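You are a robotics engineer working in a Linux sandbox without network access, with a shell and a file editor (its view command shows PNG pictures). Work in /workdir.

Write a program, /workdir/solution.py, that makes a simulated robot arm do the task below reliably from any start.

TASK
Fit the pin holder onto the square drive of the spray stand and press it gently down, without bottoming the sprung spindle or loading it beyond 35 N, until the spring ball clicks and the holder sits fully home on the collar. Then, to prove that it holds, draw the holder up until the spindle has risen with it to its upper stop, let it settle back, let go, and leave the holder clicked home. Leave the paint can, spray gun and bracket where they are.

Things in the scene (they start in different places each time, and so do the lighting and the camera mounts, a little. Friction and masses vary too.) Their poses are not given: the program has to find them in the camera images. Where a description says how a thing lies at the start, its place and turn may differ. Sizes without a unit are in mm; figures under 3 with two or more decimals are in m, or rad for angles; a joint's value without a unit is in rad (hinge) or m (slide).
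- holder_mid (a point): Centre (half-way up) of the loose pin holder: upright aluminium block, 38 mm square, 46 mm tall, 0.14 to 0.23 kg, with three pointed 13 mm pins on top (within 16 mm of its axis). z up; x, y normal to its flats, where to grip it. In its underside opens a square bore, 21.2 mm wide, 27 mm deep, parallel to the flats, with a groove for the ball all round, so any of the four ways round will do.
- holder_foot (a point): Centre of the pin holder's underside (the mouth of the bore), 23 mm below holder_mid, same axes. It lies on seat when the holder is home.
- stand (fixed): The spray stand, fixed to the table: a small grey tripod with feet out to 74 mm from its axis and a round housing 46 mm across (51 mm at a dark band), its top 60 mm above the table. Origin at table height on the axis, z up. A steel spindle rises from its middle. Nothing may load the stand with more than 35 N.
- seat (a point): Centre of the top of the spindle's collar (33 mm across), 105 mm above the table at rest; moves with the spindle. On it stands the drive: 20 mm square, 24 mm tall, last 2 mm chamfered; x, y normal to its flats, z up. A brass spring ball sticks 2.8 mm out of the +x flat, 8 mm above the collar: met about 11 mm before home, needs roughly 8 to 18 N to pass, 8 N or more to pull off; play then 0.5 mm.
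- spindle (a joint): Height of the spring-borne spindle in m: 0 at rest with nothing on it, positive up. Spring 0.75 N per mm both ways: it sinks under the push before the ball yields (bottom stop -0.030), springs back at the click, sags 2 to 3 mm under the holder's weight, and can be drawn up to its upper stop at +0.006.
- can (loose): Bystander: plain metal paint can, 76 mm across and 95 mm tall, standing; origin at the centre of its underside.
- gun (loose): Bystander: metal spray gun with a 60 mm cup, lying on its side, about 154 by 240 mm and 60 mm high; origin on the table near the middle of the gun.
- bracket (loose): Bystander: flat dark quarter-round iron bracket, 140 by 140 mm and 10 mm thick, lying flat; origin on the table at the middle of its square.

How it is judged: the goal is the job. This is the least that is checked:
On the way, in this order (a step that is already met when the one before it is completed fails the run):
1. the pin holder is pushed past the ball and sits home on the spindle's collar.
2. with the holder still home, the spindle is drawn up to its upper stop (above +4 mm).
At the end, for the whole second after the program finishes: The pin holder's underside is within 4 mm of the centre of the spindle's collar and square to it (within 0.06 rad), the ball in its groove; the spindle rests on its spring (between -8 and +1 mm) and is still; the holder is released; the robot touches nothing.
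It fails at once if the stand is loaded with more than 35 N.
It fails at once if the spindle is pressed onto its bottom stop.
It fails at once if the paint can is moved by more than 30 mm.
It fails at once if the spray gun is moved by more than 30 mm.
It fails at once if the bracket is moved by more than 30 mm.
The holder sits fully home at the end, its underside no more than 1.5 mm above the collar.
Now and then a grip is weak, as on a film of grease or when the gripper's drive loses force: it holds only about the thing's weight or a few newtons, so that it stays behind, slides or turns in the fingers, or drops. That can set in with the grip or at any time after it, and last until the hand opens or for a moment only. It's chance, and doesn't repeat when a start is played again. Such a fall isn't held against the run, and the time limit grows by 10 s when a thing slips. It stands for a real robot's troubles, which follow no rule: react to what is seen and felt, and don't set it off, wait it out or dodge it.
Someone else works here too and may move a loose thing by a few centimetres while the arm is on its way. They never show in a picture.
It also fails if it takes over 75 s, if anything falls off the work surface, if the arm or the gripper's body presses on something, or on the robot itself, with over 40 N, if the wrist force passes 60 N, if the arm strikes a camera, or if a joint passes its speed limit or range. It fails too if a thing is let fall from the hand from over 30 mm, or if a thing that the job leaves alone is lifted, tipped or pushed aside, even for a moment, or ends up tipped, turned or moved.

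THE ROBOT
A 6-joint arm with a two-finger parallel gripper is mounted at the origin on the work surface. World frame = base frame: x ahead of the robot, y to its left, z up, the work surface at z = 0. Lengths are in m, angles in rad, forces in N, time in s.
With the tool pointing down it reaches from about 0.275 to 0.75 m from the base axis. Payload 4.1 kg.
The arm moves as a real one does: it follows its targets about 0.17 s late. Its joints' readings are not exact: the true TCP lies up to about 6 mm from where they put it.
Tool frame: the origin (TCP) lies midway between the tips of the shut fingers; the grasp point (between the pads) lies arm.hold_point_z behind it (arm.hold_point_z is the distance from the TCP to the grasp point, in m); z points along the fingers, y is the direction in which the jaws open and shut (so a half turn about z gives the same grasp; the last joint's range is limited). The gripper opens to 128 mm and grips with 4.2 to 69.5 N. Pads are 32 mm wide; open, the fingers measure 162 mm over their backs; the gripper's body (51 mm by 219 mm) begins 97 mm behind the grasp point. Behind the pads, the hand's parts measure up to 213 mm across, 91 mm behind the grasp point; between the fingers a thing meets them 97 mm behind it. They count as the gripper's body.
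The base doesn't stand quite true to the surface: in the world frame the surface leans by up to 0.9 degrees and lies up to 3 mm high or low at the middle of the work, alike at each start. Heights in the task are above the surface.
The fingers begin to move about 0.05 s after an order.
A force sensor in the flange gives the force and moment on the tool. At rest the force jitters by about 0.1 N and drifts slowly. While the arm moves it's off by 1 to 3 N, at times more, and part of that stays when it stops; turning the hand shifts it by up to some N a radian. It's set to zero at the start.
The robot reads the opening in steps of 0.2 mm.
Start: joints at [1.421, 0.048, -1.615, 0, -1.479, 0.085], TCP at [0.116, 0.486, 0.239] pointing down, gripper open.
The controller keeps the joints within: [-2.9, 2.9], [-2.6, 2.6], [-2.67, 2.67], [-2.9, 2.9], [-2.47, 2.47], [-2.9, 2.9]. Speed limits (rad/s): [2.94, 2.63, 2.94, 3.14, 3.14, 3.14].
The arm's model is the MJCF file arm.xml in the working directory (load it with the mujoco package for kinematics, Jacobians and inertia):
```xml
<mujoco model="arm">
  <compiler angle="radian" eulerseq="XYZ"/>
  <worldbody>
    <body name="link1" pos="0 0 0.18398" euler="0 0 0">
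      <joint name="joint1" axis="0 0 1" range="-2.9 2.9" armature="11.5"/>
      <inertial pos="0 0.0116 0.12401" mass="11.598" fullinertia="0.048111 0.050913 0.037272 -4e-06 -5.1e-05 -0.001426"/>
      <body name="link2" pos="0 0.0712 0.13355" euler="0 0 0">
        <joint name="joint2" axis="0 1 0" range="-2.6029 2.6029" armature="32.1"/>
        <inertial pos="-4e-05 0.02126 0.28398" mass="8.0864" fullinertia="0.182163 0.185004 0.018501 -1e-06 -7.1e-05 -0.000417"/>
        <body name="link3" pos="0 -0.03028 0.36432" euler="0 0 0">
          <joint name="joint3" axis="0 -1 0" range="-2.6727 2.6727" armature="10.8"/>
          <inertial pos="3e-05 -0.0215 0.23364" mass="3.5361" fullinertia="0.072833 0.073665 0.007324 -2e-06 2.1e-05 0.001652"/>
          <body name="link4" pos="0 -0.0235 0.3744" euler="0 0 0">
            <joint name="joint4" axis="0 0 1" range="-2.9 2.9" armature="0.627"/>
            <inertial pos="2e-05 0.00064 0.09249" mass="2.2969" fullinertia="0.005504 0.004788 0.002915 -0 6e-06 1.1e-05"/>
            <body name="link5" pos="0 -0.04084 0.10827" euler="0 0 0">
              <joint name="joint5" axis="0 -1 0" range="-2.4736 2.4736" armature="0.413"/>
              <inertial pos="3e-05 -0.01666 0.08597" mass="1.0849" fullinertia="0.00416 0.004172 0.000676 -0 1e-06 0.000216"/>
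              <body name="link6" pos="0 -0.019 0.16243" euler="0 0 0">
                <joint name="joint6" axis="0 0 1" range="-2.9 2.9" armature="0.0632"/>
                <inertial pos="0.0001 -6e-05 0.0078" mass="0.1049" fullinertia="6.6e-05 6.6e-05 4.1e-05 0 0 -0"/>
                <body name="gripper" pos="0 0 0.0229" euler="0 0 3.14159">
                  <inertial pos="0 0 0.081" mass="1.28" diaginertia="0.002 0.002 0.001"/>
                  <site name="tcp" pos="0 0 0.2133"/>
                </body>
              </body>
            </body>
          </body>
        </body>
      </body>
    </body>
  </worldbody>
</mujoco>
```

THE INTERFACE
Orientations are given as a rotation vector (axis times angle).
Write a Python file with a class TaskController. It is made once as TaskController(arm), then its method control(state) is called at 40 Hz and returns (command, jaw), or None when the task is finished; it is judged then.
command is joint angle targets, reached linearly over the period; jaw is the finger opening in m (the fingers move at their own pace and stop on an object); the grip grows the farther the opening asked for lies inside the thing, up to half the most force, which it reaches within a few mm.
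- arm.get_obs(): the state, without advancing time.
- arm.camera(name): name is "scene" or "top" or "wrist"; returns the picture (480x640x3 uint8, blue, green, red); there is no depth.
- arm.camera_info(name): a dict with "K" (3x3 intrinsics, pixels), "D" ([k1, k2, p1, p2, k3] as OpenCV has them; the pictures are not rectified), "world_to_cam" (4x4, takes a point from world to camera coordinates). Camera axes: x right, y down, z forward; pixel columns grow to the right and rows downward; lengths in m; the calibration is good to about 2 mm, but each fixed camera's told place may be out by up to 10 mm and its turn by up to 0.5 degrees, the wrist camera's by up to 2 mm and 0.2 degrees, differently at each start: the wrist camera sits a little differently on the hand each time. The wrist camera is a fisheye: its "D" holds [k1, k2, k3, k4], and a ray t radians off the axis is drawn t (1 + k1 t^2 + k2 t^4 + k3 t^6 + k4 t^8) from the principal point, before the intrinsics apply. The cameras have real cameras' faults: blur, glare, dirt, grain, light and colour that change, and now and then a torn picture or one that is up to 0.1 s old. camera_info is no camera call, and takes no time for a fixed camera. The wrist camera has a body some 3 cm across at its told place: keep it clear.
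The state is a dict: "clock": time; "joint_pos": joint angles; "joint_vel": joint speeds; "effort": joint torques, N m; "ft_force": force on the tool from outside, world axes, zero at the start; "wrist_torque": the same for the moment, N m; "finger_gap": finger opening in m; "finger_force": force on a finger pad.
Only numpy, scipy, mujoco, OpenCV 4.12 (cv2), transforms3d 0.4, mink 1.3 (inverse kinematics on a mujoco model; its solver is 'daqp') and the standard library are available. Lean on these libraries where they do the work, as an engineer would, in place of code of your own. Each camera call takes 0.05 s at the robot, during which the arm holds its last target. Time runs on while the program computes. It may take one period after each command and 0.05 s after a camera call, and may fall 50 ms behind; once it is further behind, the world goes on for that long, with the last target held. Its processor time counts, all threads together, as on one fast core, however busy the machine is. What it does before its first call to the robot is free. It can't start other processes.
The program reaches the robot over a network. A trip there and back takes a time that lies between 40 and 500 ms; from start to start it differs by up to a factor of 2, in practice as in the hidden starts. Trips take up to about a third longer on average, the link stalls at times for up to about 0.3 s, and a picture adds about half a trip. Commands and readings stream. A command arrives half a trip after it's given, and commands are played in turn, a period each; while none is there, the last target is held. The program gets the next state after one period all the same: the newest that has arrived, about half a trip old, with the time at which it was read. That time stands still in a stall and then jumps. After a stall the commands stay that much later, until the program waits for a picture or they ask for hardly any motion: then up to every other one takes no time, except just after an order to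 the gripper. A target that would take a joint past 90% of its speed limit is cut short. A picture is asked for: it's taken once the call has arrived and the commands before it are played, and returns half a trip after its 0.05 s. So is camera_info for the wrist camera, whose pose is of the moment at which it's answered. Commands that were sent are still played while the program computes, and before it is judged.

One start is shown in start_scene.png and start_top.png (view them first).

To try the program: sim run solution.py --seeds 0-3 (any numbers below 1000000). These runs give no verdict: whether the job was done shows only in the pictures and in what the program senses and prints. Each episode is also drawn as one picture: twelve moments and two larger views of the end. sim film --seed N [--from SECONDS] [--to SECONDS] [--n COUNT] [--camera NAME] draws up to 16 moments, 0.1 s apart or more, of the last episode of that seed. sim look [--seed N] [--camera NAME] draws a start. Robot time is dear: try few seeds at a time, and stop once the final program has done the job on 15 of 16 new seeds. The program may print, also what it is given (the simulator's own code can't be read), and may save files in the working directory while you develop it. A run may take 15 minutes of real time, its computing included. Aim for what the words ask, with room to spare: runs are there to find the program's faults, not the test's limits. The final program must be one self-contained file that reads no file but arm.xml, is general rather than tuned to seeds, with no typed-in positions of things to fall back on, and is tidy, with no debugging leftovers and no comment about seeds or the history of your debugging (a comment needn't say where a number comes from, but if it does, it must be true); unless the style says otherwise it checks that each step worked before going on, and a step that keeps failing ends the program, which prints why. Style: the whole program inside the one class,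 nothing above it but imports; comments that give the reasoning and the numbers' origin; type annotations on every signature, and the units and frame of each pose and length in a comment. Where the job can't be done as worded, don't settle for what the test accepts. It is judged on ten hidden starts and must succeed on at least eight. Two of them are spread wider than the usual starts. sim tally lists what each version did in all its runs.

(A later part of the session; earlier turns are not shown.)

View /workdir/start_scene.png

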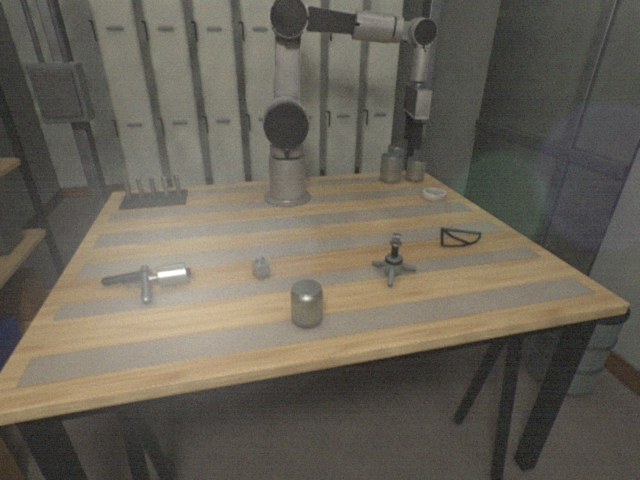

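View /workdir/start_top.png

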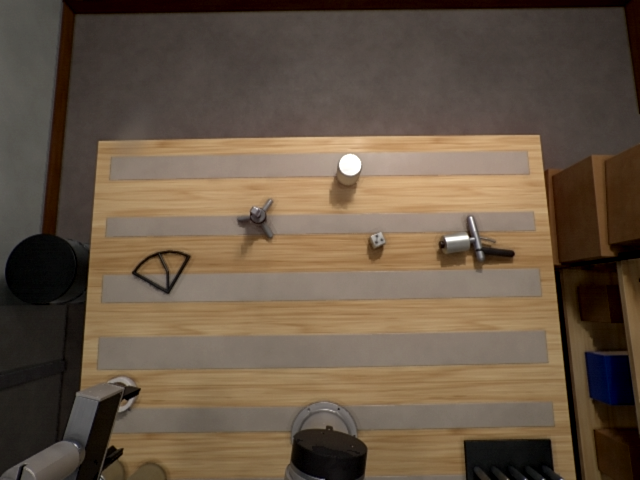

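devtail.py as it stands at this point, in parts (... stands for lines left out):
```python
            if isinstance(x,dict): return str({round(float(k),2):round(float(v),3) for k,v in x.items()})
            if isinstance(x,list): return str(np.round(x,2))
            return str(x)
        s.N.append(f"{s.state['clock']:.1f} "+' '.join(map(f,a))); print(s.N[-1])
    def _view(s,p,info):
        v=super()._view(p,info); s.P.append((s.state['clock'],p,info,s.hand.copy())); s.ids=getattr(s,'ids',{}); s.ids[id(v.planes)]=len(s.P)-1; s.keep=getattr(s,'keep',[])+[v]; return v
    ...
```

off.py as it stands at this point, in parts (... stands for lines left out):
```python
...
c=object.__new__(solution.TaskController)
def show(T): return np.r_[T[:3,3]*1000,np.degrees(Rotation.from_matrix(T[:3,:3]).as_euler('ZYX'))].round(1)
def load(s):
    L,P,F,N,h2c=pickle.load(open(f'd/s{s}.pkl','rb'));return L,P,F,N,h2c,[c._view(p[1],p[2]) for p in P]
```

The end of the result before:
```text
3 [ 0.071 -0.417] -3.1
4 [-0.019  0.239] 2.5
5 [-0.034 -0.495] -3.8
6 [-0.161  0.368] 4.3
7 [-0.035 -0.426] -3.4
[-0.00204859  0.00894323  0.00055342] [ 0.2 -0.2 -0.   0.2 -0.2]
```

```bash
cd /workdir; cat > solution.py <<'E'
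from collections import deque
from typing import Any, Callable, Generator, NamedTuple, Optional, Sequence

import cv2
import mink
import mujoco
import numpy as np
from numpy.lib.stride_tricks import sliding_window_view
from numpy.typing import ArrayLike
from scipy.spatial.transform import Rotation


class TaskController:
    """Fits the pin holder on the spray stand's drive, proves that it holds, and lets go.

    The top camera says roughly where things are, the wrist camera measures them by fitting
    their edges, and the force sensor guides the press and the pull. The steps are generators
    that yield once per control period; each checks its result and raises Failed otherwise.

    Units are m, rad, N and s unless marked. Poses are 4x4 matrices. Frames:
      table   the base frame turned so that z is normal to the work surface; all poses and
              points are in this frame unless another is named
      hand    origin at the TCP, z back along the fingers (up), y along the jaws' travel,
              x towards the wrist camera
      holder  origin at holder_foot, z along its axis
      stand   origin on the surface, z along its axis, x along the ball's flat and one leg
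    """

    PERIOD = 0.025            # s, 40 Hz
    # Rotation vector from the base frame to the table frame. The lean is the same at each
    # start; it was measured by touch, from the hand's height at the pick and at the seat.
    LEAN = (0.009, 0.002, 0.0)
    SPRING = 750.0            # N/m, the spindle's spring (task)
    SEAT = 0.105              # m, the collar's top above the surface (task)
    DRIVE = 0.024             # m, the drive's top above the collar (task)
    # m, TCP above the holder's foot: the pads' middle, 11.5 mm behind the TCP, is then just
    # above the holder's middle, so that it hangs upright.
    GRIP = 0.016
    # m, jaw orders: 12 mm of room each side of the 38 mm holder; and far enough inside it
    # for the full grip.
    OPEN, SHUT = 0.062, 0.020
    # m, TCP height for crossing: the holder's foot clears the drive's top (0.129) by 35 mm.
    TRAVEL = 0.180
    ATTEMPTS = 6

    # Kinds of edge: any contrast; darker on its left; bluer on its left (seen from outside).
    ANY, DARK, BLUE = 0, 1, 2
    BINS = 16                 # edge directions told apart by the search
    GOOD_FIT = 0.70           # share of a model's edges found; true fits give about 0.8 to 0.98
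    # How far a fit may stray from its start (x, y, z in m; turns about x, y, z in rad).
    # Highlights on the holder's bevels falsify its apparent size, hence its range, by up to
    # 5 mm, so whatever is known beforehand of its height or place is held tight.
    FREE = (0.01, 0.01, 0.005, 0.01, 0.01, 0.1)
    STANDING = (0.01, 0.01, 0.0001, 0.001, 0.001, 0.1)
    GRIPPED = (0.003, 0.003, 0.0001, 0.001, 0.001, 0.003)
    SLID = (0.0005, 0.001, 0.005, 0.001, 0.03, 0.003)
    ON_AXIS = (0.0003, 0.0003, 0.005, 0.005, 0.005, 0.02)

    class Failed(RuntimeError):
        """A step did not work; the message says why."""

    class View(NamedTuple):
        """A picture, prepared for finding edges, with its calibration."""
        planes: np.ndarray    # rows x columns x (log brightness, log red over blue)
        K: np.ndarray         # intrinsics, pixels
        D: np.ndarray         # distortion: 4 terms for the fisheye, else 5
        to_cam: np.ndarray    # takes points from the view's frame (table or hand) to the camera

    def __init__(self, arm: Any) -> None:
        cv2.setNumThreads(1)
        self.arm = arm
        model = mujoco.MjModel.from_xml_path("arm.xml")
        self.planned, self.sensed = mink.Configuration(model), mink.Configuration(model)
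        self.task = mink.FrameTask("tcp", "site", position_cost=1.0, orientation_cost=0.3)
        self.table = self._pose(turn=self.LEAN)      # table frame in the base frame
        self.flip = np.diag([1.0, -1.0, -1.0, 1.0])  # hand frame in the tool frame
        self.wrenches = deque(maxlen=4)              # the last 0.1 s of force (N), moment (N m)
        self.zero = np.zeros(6)                      # their reading with the holder hanging free
        self._read(arm.get_obs())
        self.planned.update(self.state["joint_pos"])
        self.start = self.target = self.hand         # hand poses: at the start; as ordered
        self.jaw = self.OPEN

        # The camera's place on the hand is fixed, so it is asked for once, at rest.
        self.lens = arm.camera_info("wrist")
        self.hand_to_cam = self.lens["world_to_cam"] @ self.table @ self.hand
        self.eye = np.linalg.inv(self.hand_to_cam)[:3, 3]  # the camera, hand frame

        self.surface = 0.0                 # m, the surface's height as the wrist camera sees it
        self.seat = np.eye(4)              # the holder's pose when home, spindle unloaded
        self.holder = np.eye(4)            # the holder's pose where it last stood
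        self.held = np.eye(4)              # the holder's pose in the hand frame
        self.places: list[np.ndarray] = []  # where to look for the holder, likeliest first
        self.engaged = False               # whether the holder has been lowered onto the drive
        self.misses = 0                    # how often the bore missed the drive
        self.steps = self._job()

    def control(self, state: dict) -> Optional[tuple[np.ndarray, float]]:
        """Returns joint targets (rad) and the jaw opening (m), or None when finished."""
        self._read(state)
        try:
            next(self.steps)
        except StopIteration:
            return None
        except self.Failed as why:
            print(f"Stopped: {why}.")
            return None
        return self.planned.q, self.jaw

    # ---------------------------------------------------------------------------- the job

    def _job(self) -> Generator:
        """Runs the steps; after a failure, takes them up again from where the holder is."""
        view = self._top_view()
        self.places = self._scan(view, self._holder_pattern(), self._turns(360, 10), 2)
        yield from self._survey_stand(self._scan(view, self._stand_pattern(), self._turns(120, 6), 1))
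        plan = [self._approach, self._grasp, self._carry]
        for attempt in range(1, self.ATTEMPTS + 1):
            try:
                for step in (*plan, self._press, self._draw, self._release):
                    yield from step()
                print("Done: the holder is clicked home and held the pull to the upper stop.")
                return
            except self.Failed as why:
                print(f"Attempt {attempt} failed: {why}.")
                plan = yield from self._recover()
        raise self.Failed(f"the job failed {self.ATTEMPTS} times")

    def _survey_stand(self, places: list[np.ndarray]) -> Generator:
        """Measures the seat's pose and the surface's height; places are guesses at the stand."""
        for place in np.repeat(places, 2, axis=0):  # twice each: a picture may be torn
            yield from self._move(self._over(place, self._bearing(place), 0.20, self.eye[0]))
            view = yield from self._look()
            score, stand = self._search(view, self._stand_pattern(), self._turns(120, 3), [place], 0.04)[0]
            if score > 0.55:  # the stand scores about 0.8 to 0.9 from here
                break
        else:
            raise self.Failed("the stand was not found")
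        stand = self._fit([view], self._stand_edges, stand, self.FREE)[0]
        stand = stand @ self._drive_turn([view], stand)

        for _ in range(3):
            # The hand is turned as it will be for fitting the holder, so that the error in the
            # camera's mount is the same for drive and holder, and cancels. The view from
            # straight above gives the place; the slanting one adds the height. The fingertips
            # stay 26 mm above the drive.
            yaw = self._nearest_quarter(self._yaw(stand), self._bearing(stand[:3, 3]))
            views = []
            for back in (self.eye[0], 0.02):
                yield from self._move(self._over(stand[:3, 3], yaw, stand[2, 3] + 0.155, back))
                views.append((yield from self._look()))
            upright = self._pose(stand[:3, 3], (0, 0, self._yaw(stand)))
            stand, quality = self._fit(views, self._stand_edges, upright, self.FREE)
            turn = self._drive_turn(views, stand)
            if quality > 0.6 and turn[0, 0] > 0:
                # The fitted tilt is noise but lets the drive's top, which counts, fit freely.
                place = self._apply(stand, (0, 0, self.SEAT + self.DRIVE)) - (0, 0, self.DRIVE)
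                self.seat = self._pose(place, (0, 0, self._nearest_quarter(self._yaw(stand), yaw)))
                self.surface = place[2] - self.SEAT
                return
            stand = stand @ turn
        raise self.Failed("the drive could not be measured")

    def _drive_turn(self, views: list[View], stand: np.ndarray) -> np.ndarray:
        """The legs give the stand's yaw only up to thirds of a turn; returns the turn (4x4,
        stand frame) that also lines the model up with the drive's flats."""
        turns = [self._pose(turn=(0, 0, third * 2 * np.pi / 3)) for third in range(3)]
        return max(turns, key=lambda turn: sum(
            self._search(view, self._drive_edges(), (stand @ turn)[None, :3, :3], [stand[:3, 3]], 0.002, 2)[0][0]
            for view in views))

    def _approach(self) -> Generator:
        """Finds the holder, which may have been moved or have fallen, and stops over it."""
        yield from self._rise()
        if not self.places:  # lost: clear the top camera's view and ask it again
            yield from self._move(self.start)
            yield from self._settle()
            self.places = self._scan(self._top_view(), self._holder_pattern(), self._turns(360, 10), 2)
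        places, self.places = self.places, []
        tiles = np.array([(x, y, self.surface) for x in (-0.07, 0, 0.07) for y in (-0.07, 0, 0.07)])
        for place in np.repeat(places, 2, axis=0) * (1, 1, 0):
            yield from self._move(self._over(place, self._bearing(place), self.TRAVEL, 0.07))
            view = yield from self._look()
            holder = self._spot_holder(view, place + tiles)
            if holder is not None:
                self.places = [holder[:3, 3]]
                self.holder = self._pose(holder[:3, 3], (0, 0, self._grip_yaw(view, holder)))
                yield from self._move(self._over(holder[:3, 3], self._yaw(self.holder), self.TRAVEL))
                return
        raise self.Failed("the holder was not found standing on the surface")

    def _spot_holder(self, view: View, places: Sequence[np.ndarray]) -> Optional[np.ndarray]:
        """The pose of the holder, if it stands within 37 mm of one of the places."""
        score, guess = self._search(view, self._holder_pattern(), self._turns(360, 6), places, 0.037)[0]
        holder, quality = self._fit([view], self._holder_edges, guess, self.STANDING)
        return holder if score > 0.5 and quality > self.GOOD_FIT else None

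    def _grip_yaw(self, view: View, holder: np.ndarray) -> float:
        """The hand's yaw for the pair of flats that leaves the most room."""
        bearing = self._bearing(holder[:3, 3])
        nearest = self._nearest_quarter(self._yaw(holder), bearing)
        # The open fingers' footprint with 8 mm or more to spare, holder frame.
        footprint = np.array([(x, side * y, 0.03) for x in np.arange(-0.024, 0.025, 0.003)
                              for y in np.arange(0.030, 0.062, 0.003) for side in (-1, 1)])
        costs = {}
        for yaw in (nearest, nearest - np.copysign(np.pi / 2, nearest - bearing)):
            frame = self._pose(holder[:3, 3], (0, 0, yaw))
            # The table's grain and stripes run along y, so contrast along y means a thing.
            left, right = (self._sample(view, self._project(view, self._apply(frame, footprint) + (0, dy, 0))[None])
                           for dy in (0.002, -0.002))
            clutter = np.sqrt(np.mean(np.sum((left - right) ** 2, axis=2)))
            # The gripper's body (51 x 219 mm) comes down to about the height of the drive's top.
            x, y, _ = abs(self._apply(np.linalg.inv(frame), self.seat[:3, 3]))
            overlap = max(0.0, 0.07 - x) if y < 0.145 else 0.0
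            costs[yaw] = clutter + 50 * overlap + 0.03 * abs(yaw - bearing)
        return min(costs, key=costs.get)

    def _grasp(self) -> Generator:
        """Looks again from 21 mm above the pins and from around the holder, grips and lifts."""
        place, yaw = self.holder[:3, 3], self._yaw(self.holder)
        for height, speed in ((0.08, 0.3), (self.GRIP, 0.07)):
            yield from self._move(self._over(place, yaw, self.surface + height), speed)
            for _ in range(3):
                holder = self._spot_holder((yield from self._look()), [place])
                if holder is not None:
                    break
            if holder is None or np.linalg.norm(holder[:3, 3] - place) > 0.008:
                raise self.Failed("the holder is no longer where it was seen")
            place, yaw = holder[:3, 3], self._nearest_quarter(self._yaw(holder), yaw)
        self.holder = self._pose(place, (0, 0, yaw))
        yield from self._shut()
        yield from self._move(self._raised(0.02), 0.08)
        if (yield from self._slipped()):
            raise self.Failed("the holder slid in the fingers as it was lifted")

    def _shut(self) -> Generator:
        """Grips self.holder, which the fingers centre and square as they close."""
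        x, _, z = self._apply(np.linalg.inv(self.hand), self.holder[:3, 3])
        self.held = self._pose((x, 0, z))
        self.jaw = self.SHUT
        for _ in range(50):
            yield
            if self.state["finger_force"] > 20:  # a sound grip reads 35 N
                break
        yield from self._wait(0.1)
        if abs(self.state["finger_gap"] - 0.038) > 0.002 or self.state["finger_force"] < 20:
            raise self.Failed("the fingers got no firm grip on two flats")

    def _slipped(self) -> Generator[None, None, bool]:
        """Measures self.held anew and returns whether the holder has moved in the fingers."""
        yield from self._wait(0.3)  # the arm's lag; it need not settle, as the camera rides on it
        for _ in range(3):
            view = self._view(self.arm.camera("wrist"), self.lens, self.hand_to_cam)
            self._read(self.arm.get_obs())
            self._check_gap()
            # The camera looks at a slant, so 3.5 mm of slide shows as 1.2 mm along x.
            held, quality = self._fit([view], self._holder_edges, self.held, self.GRIPPED)
            if quality > self.GOOD_FIT and abs(held[0, 3] - self.held[0, 3]) < 0.0012:
                self.held = held
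                return False
            # It can only have slid along the fingers, or turned about the pads' middle.
            pivot = self.GRIP + self.arm.hold_point_z
            x, y, _ = self._apply(self.held, (0, 0, pivot))
            pattern = self._holder_edges(self.eye) - (0, 0, pivot, 0, 0, pivot, 0, 0)
            tilts = Rotation.from_euler("y", np.arange(-28, 29, 4)[:, None], degrees=True).as_matrix()
            guesses = self._search(view, pattern, tilts, [(x, y, z) for z in np.arange(-0.018, 0.04, 0.003)], 0.001)
            held, quality = self._best_fit(view, [pose @ self._pose((0, 0, -pivot)) for _, pose in guesses[:4]], self.SLID)
            if quality > self.GOOD_FIT:
                moved = np.linalg.norm(held[:3, 3] - self.held[:3, 3]) > 0.003
                self.held = held
                return bool(moved)
        raise self.Failed("the holder cannot be seen in the fingers")

    def _check_gap(self) -> None:
        """Raises Failed if the fingers have closed further than the holder would let them."""
        if self.state["finger_gap"] < 0.034:
            raise self.Failed("the holder dropped out of the fingers")

    def _hand_for(self, holder: np.ndarray) -> np.ndarray:
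        """The hand pose that gives the held holder the wanted pose. A tilt in the fingers of
        under 0.04 rad is left alone: it may be noise, and the bore's play allows it."""
        tilt = Rotation.from_matrix(self.held[:3, :3]).as_rotvec()[1]
        return holder @ np.linalg.inv(self._pose(self.held[:3, 3], (0, tilt if abs(tilt) > 0.04 else 0, 0)))

    def _carry(self) -> Generator:
        """Brings the bore to 6 mm above the drive, and zeroes the force sensor there."""
        yield from self._rise()
        self._check_gap()
        yield from self._move(self._over(self.seat[:3, 3], self._yaw(self.seat), self.TRAVEL), 0.3)
        yield from self._slipped()
        # Chamfer and play catch 2.6 mm of error; after a miss, aim that much to one side.
        aside = 0.0025 * np.array([(0, 0), (1, 0), (-1, 0), (0, 1), (0, -1)][self.misses % 5])
        yield from self._move(self._hand_for(self.seat @ self._pose((*aside, self.DRIVE + 0.006))), 0.08)
        yield from self._settle()
        readings = []
        for _ in range(10):
            yield
            readings.append(self.wrenches[-1])
        self._check_gap()
        self.zero = np.mean(readings, axis=0)
        self.engaged = True

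    def _feel(self) -> tuple[float, float, float, float]:
        """Returns the spindle's push on the holder (N, negative when it pulls), and three
        heights of the holder's foot above the unloaded seat (m): as measured, as ordered, and
        the level at which the spring would be slack. That level tells what carries the holder:
        24 mm the drive's top, 11 mm the ball, 0 the collar."""
        push = np.mean(self.wrenches, axis=0)[2] - self.zero[2]
        height, ordered = ((hand @ self.held)[2, 3] - self.seat[2, 3] for hand in (self.hand, self.target))
        return push, height, ordered, height + push / self.SPRING

    def _slide(self, speed: float) -> Generator:
        """One period of motion along the spindle (m/s, up), giving way to side loads."""
        # The moment, over the 0.22 m from sensor to bore, shows side loads with far less noise
        # than the force does. Under 0.6 N may be the push itself acting off the axis.
        moment = (np.mean(self.wrenches, axis=0) - self.zero)[3:5]
        side = np.array([-moment[1], moment[0]]) / 0.22
        load = np.clip(side - np.clip(side, -0.6, 0.6), -8, 8)
        give = 0.0003 * load  # m/s
        if load.any():
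            # The joints' servos wind up against the drive; drawing the target towards the
            # hand damps the swing that this would cause.
            give += 1.5 * (self.hand - self.target)[:2, 3]
        self._aim(self._pose(np.r_[give, speed] * self.PERIOD) @ self.target)
        yield
        self._check_gap()

    def _press(self) -> Generator:
        """Lowers the holder at up to 10 mm/s until the ball has clicked and the collar bears it."""
        ball = None  # m, the level at which the ball was felt
        seated = stalled = slack = 0  # periods in a row
        for _ in range(480):
            push, height, ordered, level = self._feel()
            if 4 < push < 7 and 0.006 < level < 0.016:
                ball = level
            on_top = push > 2 and level > 0.017
            # The spindle bottoms at 30 mm, or 22.5 N; the ball needs up to 18 N. Stay within
            # 21 N, counting travel that is ordered but still to come, and, in case the sensor
            # is off, within 29 mm of where the ball was met (which itself gives about 1 mm).
            room = min(((9.0 if on_top else 21.0) - push) / self.SPRING - (height - ordered),
                       ordered - ((0.011 if ball is None else ball) - 0.029))
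            # The spindle takes 0.1 s to spring up after a snap, so the level must last 0.3 s.
            seated = seated + 1 if push > 3.5 and level < 0.0055 else 0
            stalled = stalled + 1 if room < 0.0007 else 0
            slack = slack + 1 if push < 3.5 and height < -0.008 else 0  # home, this gives 6 N
            if seated == 12:
                break
            if slack == 12:
                raise self.Failed("the fingers are sliding down the holder")
            if stalled == 60:
                raise self.Failed("the bore missed the drive" if on_top else "the ball did not yield")
            yield from self._slide(0.0 if seated else -np.clip(2.0 * room, 0, 0.010))
        else:
            raise self.Failed("the holder did not go home in time")
        if (yield from self._slipped()):
            raise self.Failed("the holder slid in the fingers as it was pressed")
        self.seat[:2, 3] = (self.hand @ self.held)[:2, 3]  # touch knows better than sight

    def _draw(self) -> Generator:
        """Draws the spindle up to its stop by the holder, then lets it settle back."""
        home = self._feel()[3]
        levels = deque(maxlen=60)
        while True:
            push, height, ordered, level = self._feel()
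            levels.append(level)
            if ordered > home + 0.0105:
                raise self.Failed("the holder did not draw the spindle to its stop")
            # The stop lies 6.5 mm up, with the ball's play, at a pull of 4.5 N. There the pull
            # outgrows the spring's, which shows as a fall in the level whatever the sensor's
            # offset. The ball may let go from 8 N, so the last 2 mm are crept.
            stiff = push < -5.0 and level < np.median(levels) - 0.0011
            if height > home + 0.005 and (stiff or push < -7.0):
                break
            yield from self._slide(0.012 if ordered < home + 0.0045 else 0.001)
        self._aim(self._raised(height - ordered))
        yield from self._wait(0.5)
        if self._feel()[0] > -3.5:
            raise self.Failed("the holder gave way under the pull")

        while self._feel()[2] > home - 0.0025:  # the sag under the holder's own weight
            yield from self._slide(-0.010)
        for _ in range(20):
            yield from self._slide(0.0)
        if abs(self._feel()[3] - home) > 0.004:
            raise self.Failed("the holder is not home after the pull")

    def _release(self) -> Generator:
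        """Lets go, sees that the holder stays, and lifts the fingertips 27 mm above its pins."""
        self.jaw = self.OPEN
        on_drive = yield from self._see_on_drive()
        # Home it is 2 to 3 mm below the unloaded seat; riding on the ball, 8 mm above.
        if not on_drive or self.holder[2, 3] > self.seat[2, 3] + 0.003 or self.state["finger_gap"] < 0.05:
            raise self.Failed("the holder did not stay home when it was let go")
        yield from self._move(self._raised(0.07), 0.1)
        yield from self._wait(0.4)

    # --------------------------------------------------------------------------- recovery

    def _recover(self) -> Generator[None, None, list[Callable[[], Generator]]]:
        """Finds out where the holder is and returns the steps that lead from there to the press."""
        # Slacken the spring first, or it would throw the holder when the fingers open.
        for _ in range(120 if self.engaged and self.jaw == self.SHUT else 0):
            push, height, ordered, _ = self._feel()
            if push + self.SPRING * (height - ordered) < 2.0 and height > -0.008 or ordered > 0.025:
                break
            self._aim(self._raised(0.015 * self.PERIOD))
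            yield
        engaged, self.engaged = self.engaged, False

        if self.jaw == self.SHUT:
            try:
                yield from self._slipped()
                if not engaged:
                    yield from self._put_back()
                    return [self._grasp, self._carry]
                if self._feel()[1] > 0.017:  # held, but the drive is not in the bore
                    self.misses += 1
                    return [self._carry]
            except self.Failed as why:
                print(f"While recovering: {why}.")
                self.places = [self.last_grip]
        self.jaw = self.OPEN
        if np.linalg.norm((self.target - self.seat)[:2, 3]) < 0.02 and (yield from self._see_on_drive()):
            return [self._regrip]
        return [self._approach, self._grasp, self._carry]

    def _put_back(self) -> Generator:
        """Sets the holder down where it stood, letting go 2 mm above the surface."""
        goal = self._hand_for(self._pose((0, 0, 0.002)) @ self.holder)
        if np.linalg.norm((goal - self.target)[:2, 3]) > 0.02:
            yield from self._rise()
            yield from self._move(self._pose((0, 0, self.TRAVEL - goal[2, 3])) @ goal, 0.3)
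        yield from self._move(goal, 0.08)
        yield from self._wait(0.3)
        self.jaw = self.OPEN
        yield from self._wait(0.3)

    def _see_on_drive(self) -> Generator[None, None, bool]:
        """Returns whether the holder, just let go, is on the drive; if so, sets self.holder."""
        yield from self._wait(0.5)
        starts = [self.seat @ self._pose((0, 0, z)) for z in np.arange(-0.003, 0.025, 0.005)]
        for _ in range(3):
            holder, quality = self._best_fit((yield from self._look()), starts, self.ON_AXIS)
            if quality > self.GOOD_FIT:
                self.holder = holder
                return True
        return False

    def _regrip(self) -> Generator:
        """Takes a fresh grip on the holder where it sits on the drive."""
        holder = self._pose(self.holder[:3, 3], (0, 0, self._yaw(self.seat)))
        # Where the camera sees a gripped holder is, by definition, midway between the fingers.
        yield from self._move(holder @ self._pose((0, -self.held[1, 3], self.GRIP)), 0.06)
        yield from self._settle()
        self.engaged = True
        yield from self._shut()
        yield from self._slipped()

    # ----------------------------------------------------------------------------- motion

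    def _read(self, state: dict) -> None:
        """Takes in a state: the hand's pose, the wrench, and where the grip last held."""
        self.state = state
        self.sensed.update(state["joint_pos"])
        tool = self.sensed.get_transform_frame_to_world("tcp", "site").as_matrix()
        self.hand = self.table.T @ tool @ self.flip
        self.wrenches.append(np.r_[state["ft_force"], state["wrist_torque"]])
        if state["finger_gap"] > 0.034:
            self.last_grip = self.hand[:3, 3]

    def _aim(self, hand: np.ndarray) -> None:
        """Makes a hand pose near the present target the new target."""
        self.target = hand
        self.task.set_target(mink.SE3.from_matrix(self.table @ hand @ self.flip))
        for _ in range(2):
            velocity = mink.solve_ik(self.planned, [self.task], 1.0, "daqp", damping=1e-6)
            self.planned.integrate_inplace(velocity, 1.0)

    def _move(self, goal: np.ndarray, speed: float = 0.45) -> Generator:
        """Moves the hand to a pose with least jerk, at a mean speed (m/s) of at most speed.
        The path runs in cylinder coordinates, which keeps it off the base and keeps the last
        joint from winding up."""
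        ends = []
        for pose in (self.target, goal):
            bearing = self._bearing(pose[:3, 3])
            turn = Rotation.from_euler("z", -bearing) * Rotation.from_matrix(pose[:3, :3])
            ends.append(np.r_[np.hypot(*pose[:2, 3]), bearing, pose[2, 3], turn.as_rotvec()])
        way = ends[1] - ends[0]
        length = np.linalg.norm(way[:3] * (1, ends[1][0], 1))
        # The peaks are 2 m/s^2, and 2.1 rad/s for the base and the hand: 70% of the limit.
        seconds = max(length / speed, 1.7 * np.sqrt(length), abs(way[1]) / 1.1, np.linalg.norm(way[3:]) / 1.1, 0.1)
        force = self.wrenches[-1][2]
        for u in np.linspace(0, 1, int(seconds / self.PERIOD) + 1)[1:]:
            radius, bearing, z, *turn = ends[0] + way * u ** 3 * (10 - 15 * u + 6 * u * u)
            self._aim(self._pose(turn=(0, 0, bearing)) @ self._pose((radius, 0, z), turn))
            yield
            if way[2] < -0.005 and self.wrenches[-1][2] > force + 10:  # motion alone gives 3 N
                yield from self._move(self._pose((0, 0, 0.005)) @ self.hand)
                raise self.Failed("the hand met something on its way down")

    def _rise(self) -> Generator:
        """Goes straight up to the height for crossing."""
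        if self.target[2, 3] < self.TRAVEL - 0.002:
            yield from self._move(self._raised(self.TRAVEL - self.target[2, 3]))

    def _wait(self, seconds: float) -> Generator:
        """Holds the target."""
        for _ in range(round(seconds / self.PERIOD)):
            yield

    def _settle(self) -> Generator:
        """Waits, 1.5 s at most, until the hand rests within 0.4 mm of its target."""
        calm = 0
        for _ in range(60):
            yield
            near = np.linalg.norm((self.hand - self.target)[:3, 3]) < 0.0004
            calm = calm + 1 if near and abs(self.state["joint_vel"]).max() < 0.015 else 0
            if calm == 3:
                return

    # --------------------------------------------------------------------------- geometry

    def _raised(self, by: float) -> np.ndarray:
        """The target hand pose, higher by so many m."""
        return self._pose((0, 0, by)) @ self.target

    def _over(self, point: np.ndarray, yaw: float, z: float, back: float = 0.0) -> np.ndarray:
        """The upright hand pose at height z that has the point under x = back, hand frame."""
        return self._pose((point[0], point[1], z), (0, 0, yaw)) @ self._pose((-back, 0, 0))

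    @staticmethod
    def _pose(place: ArrayLike = (0, 0, 0), turn: ArrayLike = (0, 0, 0)) -> np.ndarray:
        """A pose from a place (m) and a rotation vector (rad)."""
        pose = np.eye(4)
        pose[:3, :3], pose[:3, 3] = Rotation.from_rotvec(turn).as_matrix(), place
        return pose

    @staticmethod
    def _apply(pose: np.ndarray, points: ArrayLike) -> np.ndarray:
        """Takes points (..., 3) from a pose's own frame to the frame it is given in."""
        return np.asarray(points) @ pose[:3, :3].T + pose[:3, 3]

    @staticmethod
    def _yaw(pose: np.ndarray) -> float:
        """The heading of a pose's x axis."""
        return float(np.arctan2(pose[1, 0], pose[0, 0]))

    @staticmethod
    def _bearing(point: np.ndarray) -> float:
        """The heading from the base to a point; the hand's yaw with its last joint at zero."""
        return float(np.arctan2(point[1], point[0]))

    @staticmethod
    def _nearest_quarter(yaw: float, wanted: float) -> float:
        """Yaw plus the number of quarter turns that brings it nearest to wanted."""
        return wanted + (yaw - wanted + np.pi / 4) % (np.pi / 2) - np.pi / 4

    @staticmethod
    def _turns(span: int, step: int) -> np.ndarray:
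        """Rotation matrices about z, from 0 up to span in steps, both in degrees."""
        return Rotation.from_euler("z", np.arange(0, span, step)[:, None], degrees=True).as_matrix()

    # ------------------------------------------------------------------------ edge models
    # A model is a table of short strokes in the thing's own frame: start (3), end (3), kind,
    # weight. "Patterns" serve the search from any direction above; "edges" are what is seen
    # from the camera's place, eye, given in the same frame. Sizes that the task does not give
    # (legs, the band's height, bevels, pin circle) were measured in wrist camera pictures.

    @staticmethod
    def _strokes(corners: ArrayLike, pieces: int, kind: int, weight: float = 1.0) -> np.ndarray:
        """The line through the corners, each side cut into so many strokes."""
        corners = np.asarray(corners)
        points = np.linspace(corners[:-1], corners[1:], pieces + 1, axis=1)
        starts, ends = points[:, :-1].reshape(-1, 3), points[:, 1:].reshape(-1, 3)
        return np.c_[starts, ends, np.tile((kind, weight), (len(starts), 1))]

    @staticmethod
    def _ring(radius: float, z: float, sides: int) -> np.ndarray:
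        """The corners, anticlockwise and closed, of a polygon drawn around a circle."""
        angles = (np.arange(sides + 1) + 0.5) * 2 * np.pi / sides
        corner = radius / np.cos(np.pi / sides)
        return np.c_[corner * np.cos(angles), corner * np.sin(angles), np.full(sides + 1, z)]

    def _leg_edges(self, eye: ArrayLike) -> np.ndarray:
        """The outlines of the three 15 mm legs. Their shadows blur them in brightness, but they
        are bluer than both the wood and its grey stripes."""
        edges = []
        for turn in self._turns(360, 120):
            root, foot = turn @ (0.032, 0, 0.028), turn @ (0.064, 0, 0.012)
            side = np.cross(foot - root, eye - root)
            side *= 0.0075 / np.linalg.norm(side)
            edges += [self._strokes((root + side, foot + side), 4, self.BLUE),
                      self._strokes((foot - side, root - side), 4, self.BLUE)]
        return np.vstack(edges)

    def _drive_edges(self) -> np.ndarray:
        """The squares below and above the drive's 2 mm chamfer."""
        top = self.SEAT + self.DRIVE
        return np.vstack([self._strokes(self._ring(0.010, top - 0.002, 4), 3, self.ANY, 1.5),
                          self._strokes(self._ring(0.008, top, 4), 3, self.ANY, 0.7)])

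    def _stand_pattern(self) -> np.ndarray:
        """Legs, toes and the dark band."""
        toes = [self._strokes((turn @ (0.073, -0.003, 0.008), turn @ (0.073, 0.003, 0.008)), 1, self.BLUE)
                for turn in self._turns(360, 120)]
        band = self._strokes(self._ring(0.0255, 0.056, 12), 1, self.DARK)
        return np.vstack([self._leg_edges((0, 0, 1.0)), band, *toes])

    def _stand_edges(self, eye: np.ndarray) -> np.ndarray:
        """Legs, band, collar and drive, less what the parts above them hide."""
        edges = np.vstack([self._leg_edges(eye), self._drive_edges(),
                           self._strokes(self._ring(0.0255, 0.056, 24), 1, self.DARK),
                           self._strokes(self._ring(0.0165, self.SEAT, 16), 1, self.ANY, 0.5)])
        middles = (edges[:, :3] + edges[:, 3:6]) / 2
        seen = np.ones(len(edges), bool)
        # Slices, 1.5 mm oversize, through band and collar (round) and the drive (square).
        for z, radius, norm in ((0.056, 0.027, 2), (0.100, 0.018, 2), (0.105, 0.018, 2),
                                (0.112, 0.0115, np.inf), (0.120, 0.0115, np.inf), (0.127, 0.0115, np.inf)):
            crossing = middles + (eye - middles) * (z - middles[:, 2:]) / (eye[2] - middles[:, 2:])
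            seen &= (middles[:, 2] > z - 1e-4) | (np.linalg.norm(crossing[:, :2], norm, axis=1) > radius)
        return edges[seen]

    def _holder_pattern(self) -> np.ndarray:
        """The top's square and the three dark pins, 12 mm from the axis."""
        pins = [self._strokes(self._ring(0.0035, 0.049, 4) + turn @ (0.012, 0, 0), 1, self.DARK, 0.8)
                for turn in self._turns(360, 120)]
        return np.vstack([self._strokes(self._ring(0.0185, 0.046, 4), 4, self.ANY), *pins])

    def _holder_edges(self, eye: np.ndarray) -> np.ndarray:
        """The top face, inside its 1 mm bevel, and the outlines of the flats that face the eye."""
        base = self._ring(0.019, 0.0005, 4)
        facing = (base[:-1] + base[1:])[:, :2] @ eye[:2] / 0.038 > 0.031  # not just edge-on
        edges = [self._strokes(self._ring(0.018, 0.046, 4), 6, self.ANY)]
        for i, corner in enumerate(self._ring(0.0187, 0.0005, 4)[:-1]):
            if facing[i]:
                edges.append(self._strokes(base[i:i + 2], 6, self.ANY))
            if facing[i] or facing[i - 1]:
                edges.append(self._strokes((corner, corner + (0, 0, 0.0445)), 3, self.ANY))
        return np.vstack(edges)

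    # ----------------------------------------------------------------------------- vision

    def _view(self, picture: np.ndarray, lens: dict, to_cam: np.ndarray) -> View:
        """Logarithms make contrast independent of the lighting; the 20 tames grain in the dark."""
        blue, green, red = cv2.split(cv2.GaussianBlur(picture.astype(np.float32), (0, 0), 0.6) + 20)
        planes = cv2.merge([cv2.log(0.2 * blue + 0.5 * green + 0.3 * red), cv2.log(red / blue)])
        return self.View(planes, lens["K"], lens["D"], to_cam)

    def _top_view(self) -> View:
        """A picture from the top camera, table frame."""
        lens = self.arm.camera_info("top")
        return self._view(self.arm.camera("top"), lens, lens["world_to_cam"] @ self.table)

    def _look(self) -> Generator[None, None, View]:
        """A wrist picture, table frame. It is taken at rest, so its age does not matter."""
        yield from self._settle()
        picture = self.arm.camera("wrist")
        self._read(self.arm.get_obs())
        return self._view(picture, self.lens, self.hand_to_cam @ np.linalg.inv(self.hand))

    def _project(self, view: View, points: np.ndarray) -> np.ndarray:
        """The pixels (..., 2) of points (..., 3) in the view's frame."""
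        seen = self._apply(view.to_cam, points.reshape(-1, 3))
        if len(view.D) == 4:
            pixels = cv2.fisheye.distortPoints((seen[:, :2] / seen[:, 2:])[None], view.K, view.D)
        else:
            pixels = cv2.projectPoints(seen, np.zeros(3), np.zeros(3), view.K, view.D)[0]
        return pixels.reshape(*points.shape[:-1], 2)

    @staticmethod
    def _sample(view: View, pixels: np.ndarray) -> np.ndarray:
        """Both planes' values at the pixels (n, ..., 2)."""
        grid = pixels.reshape(len(pixels), -1, 2).astype(np.float32)
        values = cv2.remap(view.planes, grid, None, cv2.INTER_CUBIC, borderMode=cv2.BORDER_REPLICATE)
        return values.reshape(pixels.shape)

    def _scan(self, view: View, pattern: np.ndarray, turns: np.ndarray, zoom: int) -> list[np.ndarray]:
        """The three likeliest distinct places for a pattern in the arm's reach ahead of it."""
        tiles = [(x, y, 0.0) for x in np.arange(0.28, 0.77, 0.08) for y in np.arange(-0.52, 0.53, 0.08)
                 if np.hypot(x, y) < 0.80]
        places = []
        for _, pose in self._search(view, pattern, turns, tiles, 0.042, zoom):
            if all(np.linalg.norm(pose[:3, 3] - place) > 0.06 for place in places):
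                places.append(pose[:3, 3])
        return places[:3]

    def _edge_maps(self, view: View, low: np.ndarray, high: np.ndarray, zoom: int) -> np.ndarray:
        """For the pixels from low to high, enlarged by zoom: how surely (0 to 255) an edge of
        each kind and direction lies there. It saturates, so shape counts and not contrast."""
        size = ((high - low) * zoom).astype(int)
        window = cv2.warpAffine(view.planes, np.c_[np.eye(2) / zoom, low], tuple(size),
                                flags=cv2.INTER_CUBIC | cv2.WARP_INVERSE_MAP, borderMode=cv2.BORDER_REPLICATE)
        du, dv = (np.stack(cv2.split(cv2.Sobel(window, -1, i, 1 - i, scale=zoom / 8))) for i in (1, 0))
        power = du * du + dv * dv
        power = np.stack([power.sum(0), *power])  # by kind: ANY, DARK, BLUE
        # Half the score is reached at twice the picture's usual slope, or 1 to 2% a pixel.
        floor = np.maximum(np.float32([0.02, 0.02, 0.01]) ** 2, 4 * np.median(power[:, ::4, ::4], axis=(1, 2)))
        gain = 255 / ((power + floor[:, None, None]) * (power + 1e-9))
        half = self.BINS // 2
        maps = np.empty((3, self.BINS, *window.shape[:2]), np.uint8)
        for i, angle in enumerate(np.linspace(0, np.pi, half, endpoint=False, dtype=np.float32)):
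            slope = np.cos(angle) * du + np.sin(angle) * dv
            square = slope * slope
            maps[0, i] = maps[0, i + half] = square.sum(0) ** 2 * gain[0]
            strength = square * square * gain[1:]
            maps[1:, i], maps[1:, i + half] = strength * (slope > 0), strength * (slope < 0)
        return maps

    def _search(self, view: View, pattern: np.ndarray, turns: np.ndarray, places: ArrayLike,
                span: float, zoom: int = 1) -> list[tuple[float, np.ndarray]]:
        """Tries a pattern in every turn (n, 3, 3) and at every pixel within span (m, in x and y)
        of each place. Returns each place's best score (0 to 1) and pose, the best first."""
        places = np.asarray(places)
        turned = np.einsum("tij,sej->tsei", turns, pattern[:, :6].reshape(-1, 2, 3))
        points = turned.reshape(-1, 3)
        bounds = np.c_[points.min(0), points.max(0)] + np.outer((1.5, 1.5, 0), (-span, span))
        box = self._project(view, places[:, None] + np.stack(np.meshgrid(*bounds), -1).reshape(-1, 3))
        low, high = np.floor(box.min((0, 1))) - 8, np.ceil(box.max((0, 1))) + 8
        maps = self._edge_maps(view, low, high, zoom)
        kinds = pattern[:, 6].astype(int)
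        weights = (pattern[:, 7] / pattern[:, 7].sum() / 255).astype(np.float32)
        found = []
        for place in places:
            # Near one place, moving the thing merely shifts its picture, by scale pixels a m.
            probe = self._project(view, place + points.mean(0) + np.diag((0.01, 0.01, 0.0))) * zoom
            scale = (probe[:2] - probe[2]).T / 0.01
            reach = int(span * np.sqrt(abs(np.linalg.det(scale)))) + 1
            ends = (self._project(view, turned + place) - low) * zoom
            run = ends[:, :, 1] - ends[:, :, 0]
            bins = np.rint(np.arctan2(run[..., 0], -run[..., 1]) / (2 * np.pi) * self.BINS).astype(int) % self.BINS
            windows = sliding_window_view(maps, (2 * reach + 1,) * 2, axis=(2, 3))
            corners = np.rint(ends.mean(2)).astype(int) - reach
            u, v = corners[..., 0].clip(0, windows.shape[3] - 1), corners[..., 1].clip(0, windows.shape[2] - 1)
            scores = np.stack([np.tensordot(weights, windows[kinds, bins[t], v[t], u[t]], 1)
                               for t in range(len(turns))])
            best, row, column = np.unravel_index(scores.argmax(), scores.shape)
            pose = self._pose(place + np.r_[np.linalg.solve(scale, (column - reach, row - reach)), 0])
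            pose[:3, :3] = turns[best]
            found.append((float(scores.max()), pose))
        return sorted(found, key=lambda match: -match[0])

    def _match_edges(self, view: View, edges: np.ndarray, pose: np.ndarray, width: float) -> np.ndarray:
        """Looks across each stroke for an edge within about width pixels. One row for each:
        pixels it moves per unit change of pose (6), pixels to the edge, clarity (0 to 1), weight."""
        ends = self._apply(pose, edges[:, :6].reshape(-1, 2, 3))
        pixels = self._project(view, ends)
        run = pixels[:, 1] - pixels[:, 0]
        normal = np.c_[-run[:, 1], run[:, 0]] / (np.linalg.norm(run, axis=1, keepdims=True) + 1e-9)
        offsets = np.arange(-6, 6.01, 0.5)  # pixels
        along = pixels[:, :1] + np.linspace(0.1, 0.9, 5)[:, None] * run[:, None]
        profile = self._sample(view, along[:, :, None] + offsets[:, None] * normal[:, None, None]).mean(1)
        slope = profile[:, 2:] - profile[:, :-2]
        slope = np.choose(edges[:, 6:7].astype(int),
                          [np.linalg.norm(slope, axis=2), slope[..., 0].clip(0), 2 * slope[..., 1].clip(0)])
        peaks = (slope[:, 1:-1] >= slope[:, :-2]) & (slope[:, 1:-1] > slope[:, 2:])
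        nearness = np.exp(-0.5 * (offsets[2:-2] / (1.5 * width)) ** 2)
        best = np.argmax(peaks * np.sqrt(slope[:, 1:-1]) * nearness, axis=1)
        rows = np.arange(len(edges))
        before, top, after = (slope[rows, best + i] for i in range(3))
        # A parabola through the peak places the edge to a fraction of a pixel.
        gap = offsets[best + 2] + 0.25 * np.clip((before - after) / np.minimum(before - 2 * top + after, -1e-9), -1, 1)
        clarity = peaks[rows, best] * top ** 2 / (top ** 2 + 0.025 ** 2)
        middles = ends.mean(1)
        nudged = self._project(view, middles[:, None] + 1e-4 * np.eye(4, 3))
        rate = np.einsum("nij,nj->ni", nudged[:, :3] - nudged[:, 3:], normal) / 1e-4
        return np.c_[rate, np.cross(middles - pose[:3, 3], rate), gap, clarity, edges[:, 7]]

    def _fit(self, views: list[View], model: Callable[[np.ndarray], np.ndarray], start: np.ndarray,
             spread: Sequence[float]) -> tuple[np.ndarray, float]:
        """Draws a model onto the edges in the views by reweighted least squares, matching ever
        more narrowly. Returns its pose (views' frame) and the share found within a pixel."""
        pose, change = start, np.zeros(6)
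        prior = np.diag((0.5 / np.asarray(spread)) ** 2)  # an edge is good to half a pixel
        for width in (2.5, 1.5, 1.0, 0.7, 0.7):
            matches = np.vstack([self._match_edges(view, model(np.linalg.inv(view.to_cam @ pose)[:3, 3]), pose, width)
                                 for view in views])
            rates, (gap, clarity, weight) = matches[:, :6], matches[:, 6:].T
            step = np.zeros(6)
            for _ in range(5):
                trusted = rates.T * weight * clarity / (1 + ((gap - rates @ step) / (0.7 * width)) ** 2)
                step = np.linalg.solve(trusted @ rates + prior, trusted @ gap - prior @ change)
            change += step
            pose = self._pose(start[:3, 3] + change[:3], change[3:])
            pose[:3, :3] = pose[:3, :3] @ start[:3, :3]
        return pose, float(np.average(clarity * (abs(gap - rates @ step) < 1), weights=weight))

    def _best_fit(self, view: View, starts: list[np.ndarray], spread: Sequence[float]) -> tuple[np.ndarray, float]:
        """The best of the holder's fits from several starting poses (view's frame)."""
        return max((self._fit([view], self._holder_edges, start, spread) for start in starts), key=lambda fit: fit[1])
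E
cat > devtail.py <<'E'

import pickle, time, os
Base = TaskController
class TaskController(Base):
    def __init__(s, arm):
        s.L=[]; s.P=[]; s.F=[]; s.N=[]; s.ids={}; s.keep=[]; s.quiet=False; s.stage=''; s.t0=0; s.count={}
        super().__init__(arm)
        for n in '_survey_stand _approach _grasp _carry _press _draw _release _recover _regrip _put_back _right'.split():
            if hasattr(s,n): setattr(s,n,s._wrap(n,getattr(s,n)))
    def _wrap(s,n,f):
        def g(*a):
            i=len(s.L); s.stage=n; s.t0=s.state['clock']; s.count[n]=s.count.get(n,0)+1
            if n in('_recover','_regrip','_put_back','_right'): s._note(n)
            r=yield from f(*a)
            W=np.array([np.r_[l['ft_force'],l['wrist_torque']]-s.zero for l in s.L[i:]] or [np.zeros(6)])
            if n=='_survey_stand': s._note('seat',s.seat,s.surface)
            if n=='_press': s._note('PRESS peak',W[:,2].max(),'side',abs(W[:,3:5]).max()/.22,'home',s._feel()[3],'seat shift',list((s.seat[:3,:3].T@(s.seat-s.seat0)[:3,3])[:2]*1e3))
            if n=='_carry': s.seat0=s.seat.copy()
            if n=='_draw': s._note('DRAW peak',np.convolve(W[:,2],[.25]*4).min(),'side',abs(W[:,3:5]).max()/.22,'top',max((l['hand']@s.held-s.seat)[2,3] for l in s.L[i:]),'level',s._feel()[3])
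            if n=='_release': s._note('END',np.linalg.inv(s.seat)@s.holder)
            return r
        return g
    def _note(s,*a):
        def f(x):
            if isinstance(x,np.ndarray) and x.shape==(4,4): return str(np.r_[x[:3,3]*1000,np.degrees(Rotation.from_matrix(x[:3,:3]).as_euler('ZYX'))].round(1).tolist())
            if isinstance(x,(float,np.floating)): return f'{x:.4f}' if abs(x)<.1 else f'{x:.2f}'
            if isinstance(x,list): return str(np.round(x,2))
            return str(x)
        s.N.append(f"{s.state['clock']:.1f} "+' '.join(map(f,a))); print(s.N[-1])
    def _view(s,p,info,tc):
        v=super()._view(p,info,tc); s.P.append((s.state['clock'],p,(info,tc),s.hand.copy())); s.ids[id(v.planes)]=len(s.P)-1; s.keep.append(v); return v
    def _search(s,view,pattern,turns,places,span,zoom=1):
        r=super()._search(view,pattern,turns,places,span,zoom); s.sc=r[0][0]; return r
    def _best_fit(s,view,starts,spread):
        s.quiet=True; r=super()._best_fit(view,starts,spread); s.quiet=False; s._rec(view,s._holder_edges,r,starts[0],spread); return r
    def _rec(s,v,model,r,start,spread):
        s.F.append((s.ids[id(v.planes)],s._project(v,s._apply(r[0],model(np.linalg.inv(v.to_cam@r[0])[:3,3])[:,:6].reshape(-1,2,3))),r[1],r[0].copy(),start.copy(),model.__name__))
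        s._note('  fit',next((k for k in dir(Base) if getattr(Base,k) is spread),''),r[1],r[0],getattr(s,'sc',''));s.sc=''
    def _fit(s,views,model,start,spread):
        r=super()._fit(views,model,start,spread)
        if not s.quiet: s._rec(views[-1],model,r,start,spread)
        return r
    def control(s,st):
        try: r=super().control(st)
        except Exception:
            import traceback; print(traceback.format_exc()); r=None
        if r is not None and 'fault' in globals(): r=fault(s,r)
        s.L.append(dict(st,hand=s.hand.copy(),target=s.target.copy(),zero=s.zero.copy(),held=s.held.copy(),seat=s.seat.copy(),stage=s.stage))
        if r is None or (st['clock']>73 and not hasattr(s,'saved')):
            s.saved=1; n=f'd/r_{abs(hash(s.P[0][2][1].round(5).tobytes()))%100000}.pkl'; pickle.dump((s.L,s.P,s.F,s.N,s.hand_to_cam),open(n,'wb')); print('LOG',n)
        return r
E
sed -i 's/c._view(p\[1\],p\[2\])/c._view(p[1],*p[2])/' off.py
bash run.sh 7,9,12,14 2>&1 | tail -5
```

```bash
cd /workdir; cat out_7,9,12,14.txt
```

```text
seed 7 drawn, picture: /workdir/pics/film_14_7.png
seed 9 drawn, picture: /workdir/pics/film_14_9.png
seed 12 drawn, picture: /workdir/pics/film_14_12.png
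seed 14 drawn, picture: /workdir/pics/film_14_14.png
4 run
```

```text
seed 7: ran (33.27 s, 0.33 s of it while the program computed)
  peaks (forces smoothed over 0.04 s; joint_speed as a share of its limit): {'wrist_N': 9.84, 'joint_speed': 0.66}
  printed:
    3.1   fit FREE 0.79 [502.6, -112.0, -0.6, 98.3, 0.3, -0.0] 0.86
    6.4   fit FREE 0.83 [503.3, -111.9, -0.8, -21.7, -0.4, 0.5] 0.51
    6.4 seat [502.1, -112.5, 104.2, -21.7, 0.0, 0.0] -0.0008
    8.8   fit STANDING 0.97 [533.6, 319.1, -0.8, 81.4, -0.0, 0.0] 0.71
    11.2   fit STANDING 0.91 [534.0, 319.9, -0.8, 79.6, 0.0, 0.0] 0.79
    13.7   fit STANDING 0.89 [534.0, 319.4, -0.9, 81.4, -0.0, -0.0] 0.72
    14.8   fit GRIPPED 0.91 [1.0, 1.3, -16.0, 0.0, 0.0, 0.0] 
    17.2   fit GRIPPED 0.84 [1.0, 1.6, -16.0, -0.0, 0.0, 0.0] 
    23.6   fit GRIPPED 0.84 [0.9, 1.6, -15.9, -0.1, 0.0, -0.0] 
    23.6 PRESS peak 12.10 side 5.30 home 0.0009 seat shift [0.46 0.37]
    30.1 DRAW peak -7.40 side 2.84 top 0.0086 level 0.0009
    30.8   fit ON_AXIS 0.81 [503.3, -112.3, 104.0, -21.7, 0.1, -0.3] 
    31.9 END [0.6, 0.3, -0.1, -0.0, 0.1, -0.3]
    Done: the holder is clicked home and held the pull to the upper stop.
    LOG d/r_84248.pkl
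seed 9: ran (31.82 s, 0.32 s of it while the program computed)
  peaks (forces smoothed over 0.04 s; joint_speed as a share of its limit): {'wrist_N': 10.0, 'joint_speed': 0.69}; upsets: ['holder was moved 22 mm at 7.4 s']
  printed:
    3.1   fit FREE 0.83 [459.6, -138.5, -2.3, 22.6, -0.3, 0.2] 0.81
    6.1   fit FREE 0.82 [459.8, -137.3, 0.4, 22.6, -0.3, 0.9] 0.24
    6.1 seat [459.9, -139.4, 105.4, 22.6, 0.0, 0.0] 0.0004
    8.6   fit STANDING 0.96 [608.0, 142.6, 0.4, -174.2, -0.0, -0.0] 0.68
    10.5   fit STANDING 0.78 [608.3, 141.4, 0.4, 97.7, -0.0, 0.0] 0.70
    12.6   fit STANDING 0.82 [608.3, 141.3, 0.4, 97.7, 0.0, 0.0] 0.68
    13.7   fit GRIPPED 0.87 [0.8, -0.0, -16.3, -0.0, 0.0, 0.0] 
    15.7   fit GRIPPED 0.93 [0.8, -0.1, -16.3, 0.0, 0.0, 0.0] 
    22.0   fit GRIPPED 0.92 [0.8, -0.1, -16.2, 0.0, 0.0, -0.0] 
    22.0 PRESS peak 12.37 side 2.86 home 0.0008 seat shift [0.39 0.13]
    28.6 DRAW peak -7.38 side 3.16 top 0.0084 level 0.0012
    29.3   fit ON_AXIS 0.86 [460.6, -138.9, 104.7, 22.6, 0.4, -0.1] 
    30.4 END [0.5, 0.1, -0.7, -0.0, 0.4, -0.1]
    Done: the holder is clicked home and held the pull to the upper stop.
    LOG d/r_19263.pkl
seed 12: ran (38.82 s, 0.51 s of it while the program computed)
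  peaks (forces smoothed over 0.04 s; joint_speed as a share of its limit): {'wrist_N': 10.24, 'joint_speed': 0.69}
  printed:
    3.4   fit FREE 0.79 [439.2, -124.7, -0.6, 94.4, -0.7, 0.5] 0.82
    6.6   fit FREE 0.76 [440.2, -125.1, 0.1, -25.8, -0.1, 0.5] 0.46
    6.6 seat [439.6, -126.0, 105.1, -25.8, 0.0, 0.0] 0.0001
    9.2   fit STANDING 0.98 [526.6, 314.6, 0.1, -57.9, -0.0, 0.0] 0.74
    11.4   fit STANDING 0.89 [525.5, 313.7, 0.1, 33.5, -0.0, -0.0] 0.66
    13.4   fit STANDING 0.93 [526.1, 313.9, 0.1, 33.1, 0.0, -0.0] 0.65
    14.6   fit GRIPPED 0.55 [3.6, 0.5, -16.3, -0.0, 0.0, -0.0] 
    14.6   fit SLID 0.88 [-1.8, 1.3, -32.3, 0.0, 2.1, -0.0] 0.62
    Attempt 1 failed: the holder slid in the fingers as it was lifted.
    14.6 _recover
    15.2   fit GRIPPED 0.92 [-0.5, 1.0, -32.3, 0.0, 2.1, 0.0] 
    15.2   fit SLID 0.92 [-0.8, 0.7, -34.0, -0.0, 1.3, 0.0] 0.65
    15.2 _put_back
    17.4   fit STANDING 0.84 [525.1, 313.6, 0.1, 35.5, -0.0, -0.0] 0.69
    19.2   fit STANDING 0.94 [525.6, 313.6, 0.1, -145.5, -0.0, 0.0] 0.68
    20.4   fit GRIPPED 0.85 [0.1, 0.6, -16.2, -0.0, 0.0, 0.0] 
    22.9   fit GRIPPED 0.86 [0.0, 0.6, -16.2, -0.1, 0.0, 0.0] 
    29.5   fit GRIPPED 0.84 [-0.4, 0.6, -16.2, -0.0, 0.0, 0.0] 
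    29.5 PRESS peak 13.52 side 2.71 home 0.0018 seat shift [-0.12  0.03]
    35.3 DRAW peak -7.32 side 2.90 top 0.0086 level 0.0013
    36.3   fit ON_AXIS 0.90 [440.0, -126.1, 103.9, -25.9, 0.2, -0.0] 
    37.4 END [0.5, 0.1, -1.2, -0.1, 0.2, -0.0]
    Done: the holder is clicked home and held the pull to the upper stop.
    LOG d/r_75314.pkl
seed 14: ran (32.99 s, 0.4 s of it while the program computed)
  peaks (forces smoothed over 0.04 s; joint_speed as a share of its limit): {'wrist_N': 8.66, 'joint_speed': 0.63}
  printed:
    3.6   fit FREE 0.82 [465.5, -265.4, -1.5, 28.9, -0.2, 1.1] 0.81
    7.0   fit FREE 0.80 [466.5, -266.4, -1.1, 29.1, -0.2, -0.1] 0.22
    7.0 seat [466.0, -266.4, 103.9, -60.9, 0.0, 0.0] -0.0011
    9.3   fit STANDING 0.93 [459.0, 65.4, -1.1, 145.2, 0.0, 0.0] 0.61
    11.7   fit STANDING 0.84 [459.3, 67.0, -1.1, 145.5, -0.0, 0.0] 0.64
    13.7   fit STANDING 0.79 [457.9, 67.6, -1.1, -126.2, -0.0, 0.0] 0.53
    14.9   fit GRIPPED 0.91 [-1.4, 0.2, -16.0, -0.0, -0.0, 0.0] 
    17.2   fit GRIPPED 0.77 [-0.8, 0.3, -15.9, -0.0, -0.0, 0.0] 
    23.7   fit GRIPPED 0.82 [-1.3, 0.4, -15.9, -0.0, -0.0, 0.0] 
    23.7 PRESS peak 11.60 side 5.65 home 0.0008 seat shift [-0.67  1.09]
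    29.7 DRAW peak -6.64 side 2.01 top 0.0081 level 0.0009
    30.5   fit ON_AXIS 0.80 [466.9, -265.5, 101.9, -60.9, -0.2, -0.1] 
    31.6 END [0.2, 0.1, -2.0, 0.0, -0.2, -0.1]
    Done: the holder is clicked home and held the pull to the upper stop.
    LOG d/r_87354.pkl
seed 7 drawn, picture: /workdir/pics/film_14_7.png
seed 9 drawn, picture: /workdir/pics/film_14_9.png
seed 12 drawn, picture: /workdir/pics/film_14_12.png
seed 14 drawn, picture: /workdir/pics/film_14_14.png
4 run
```

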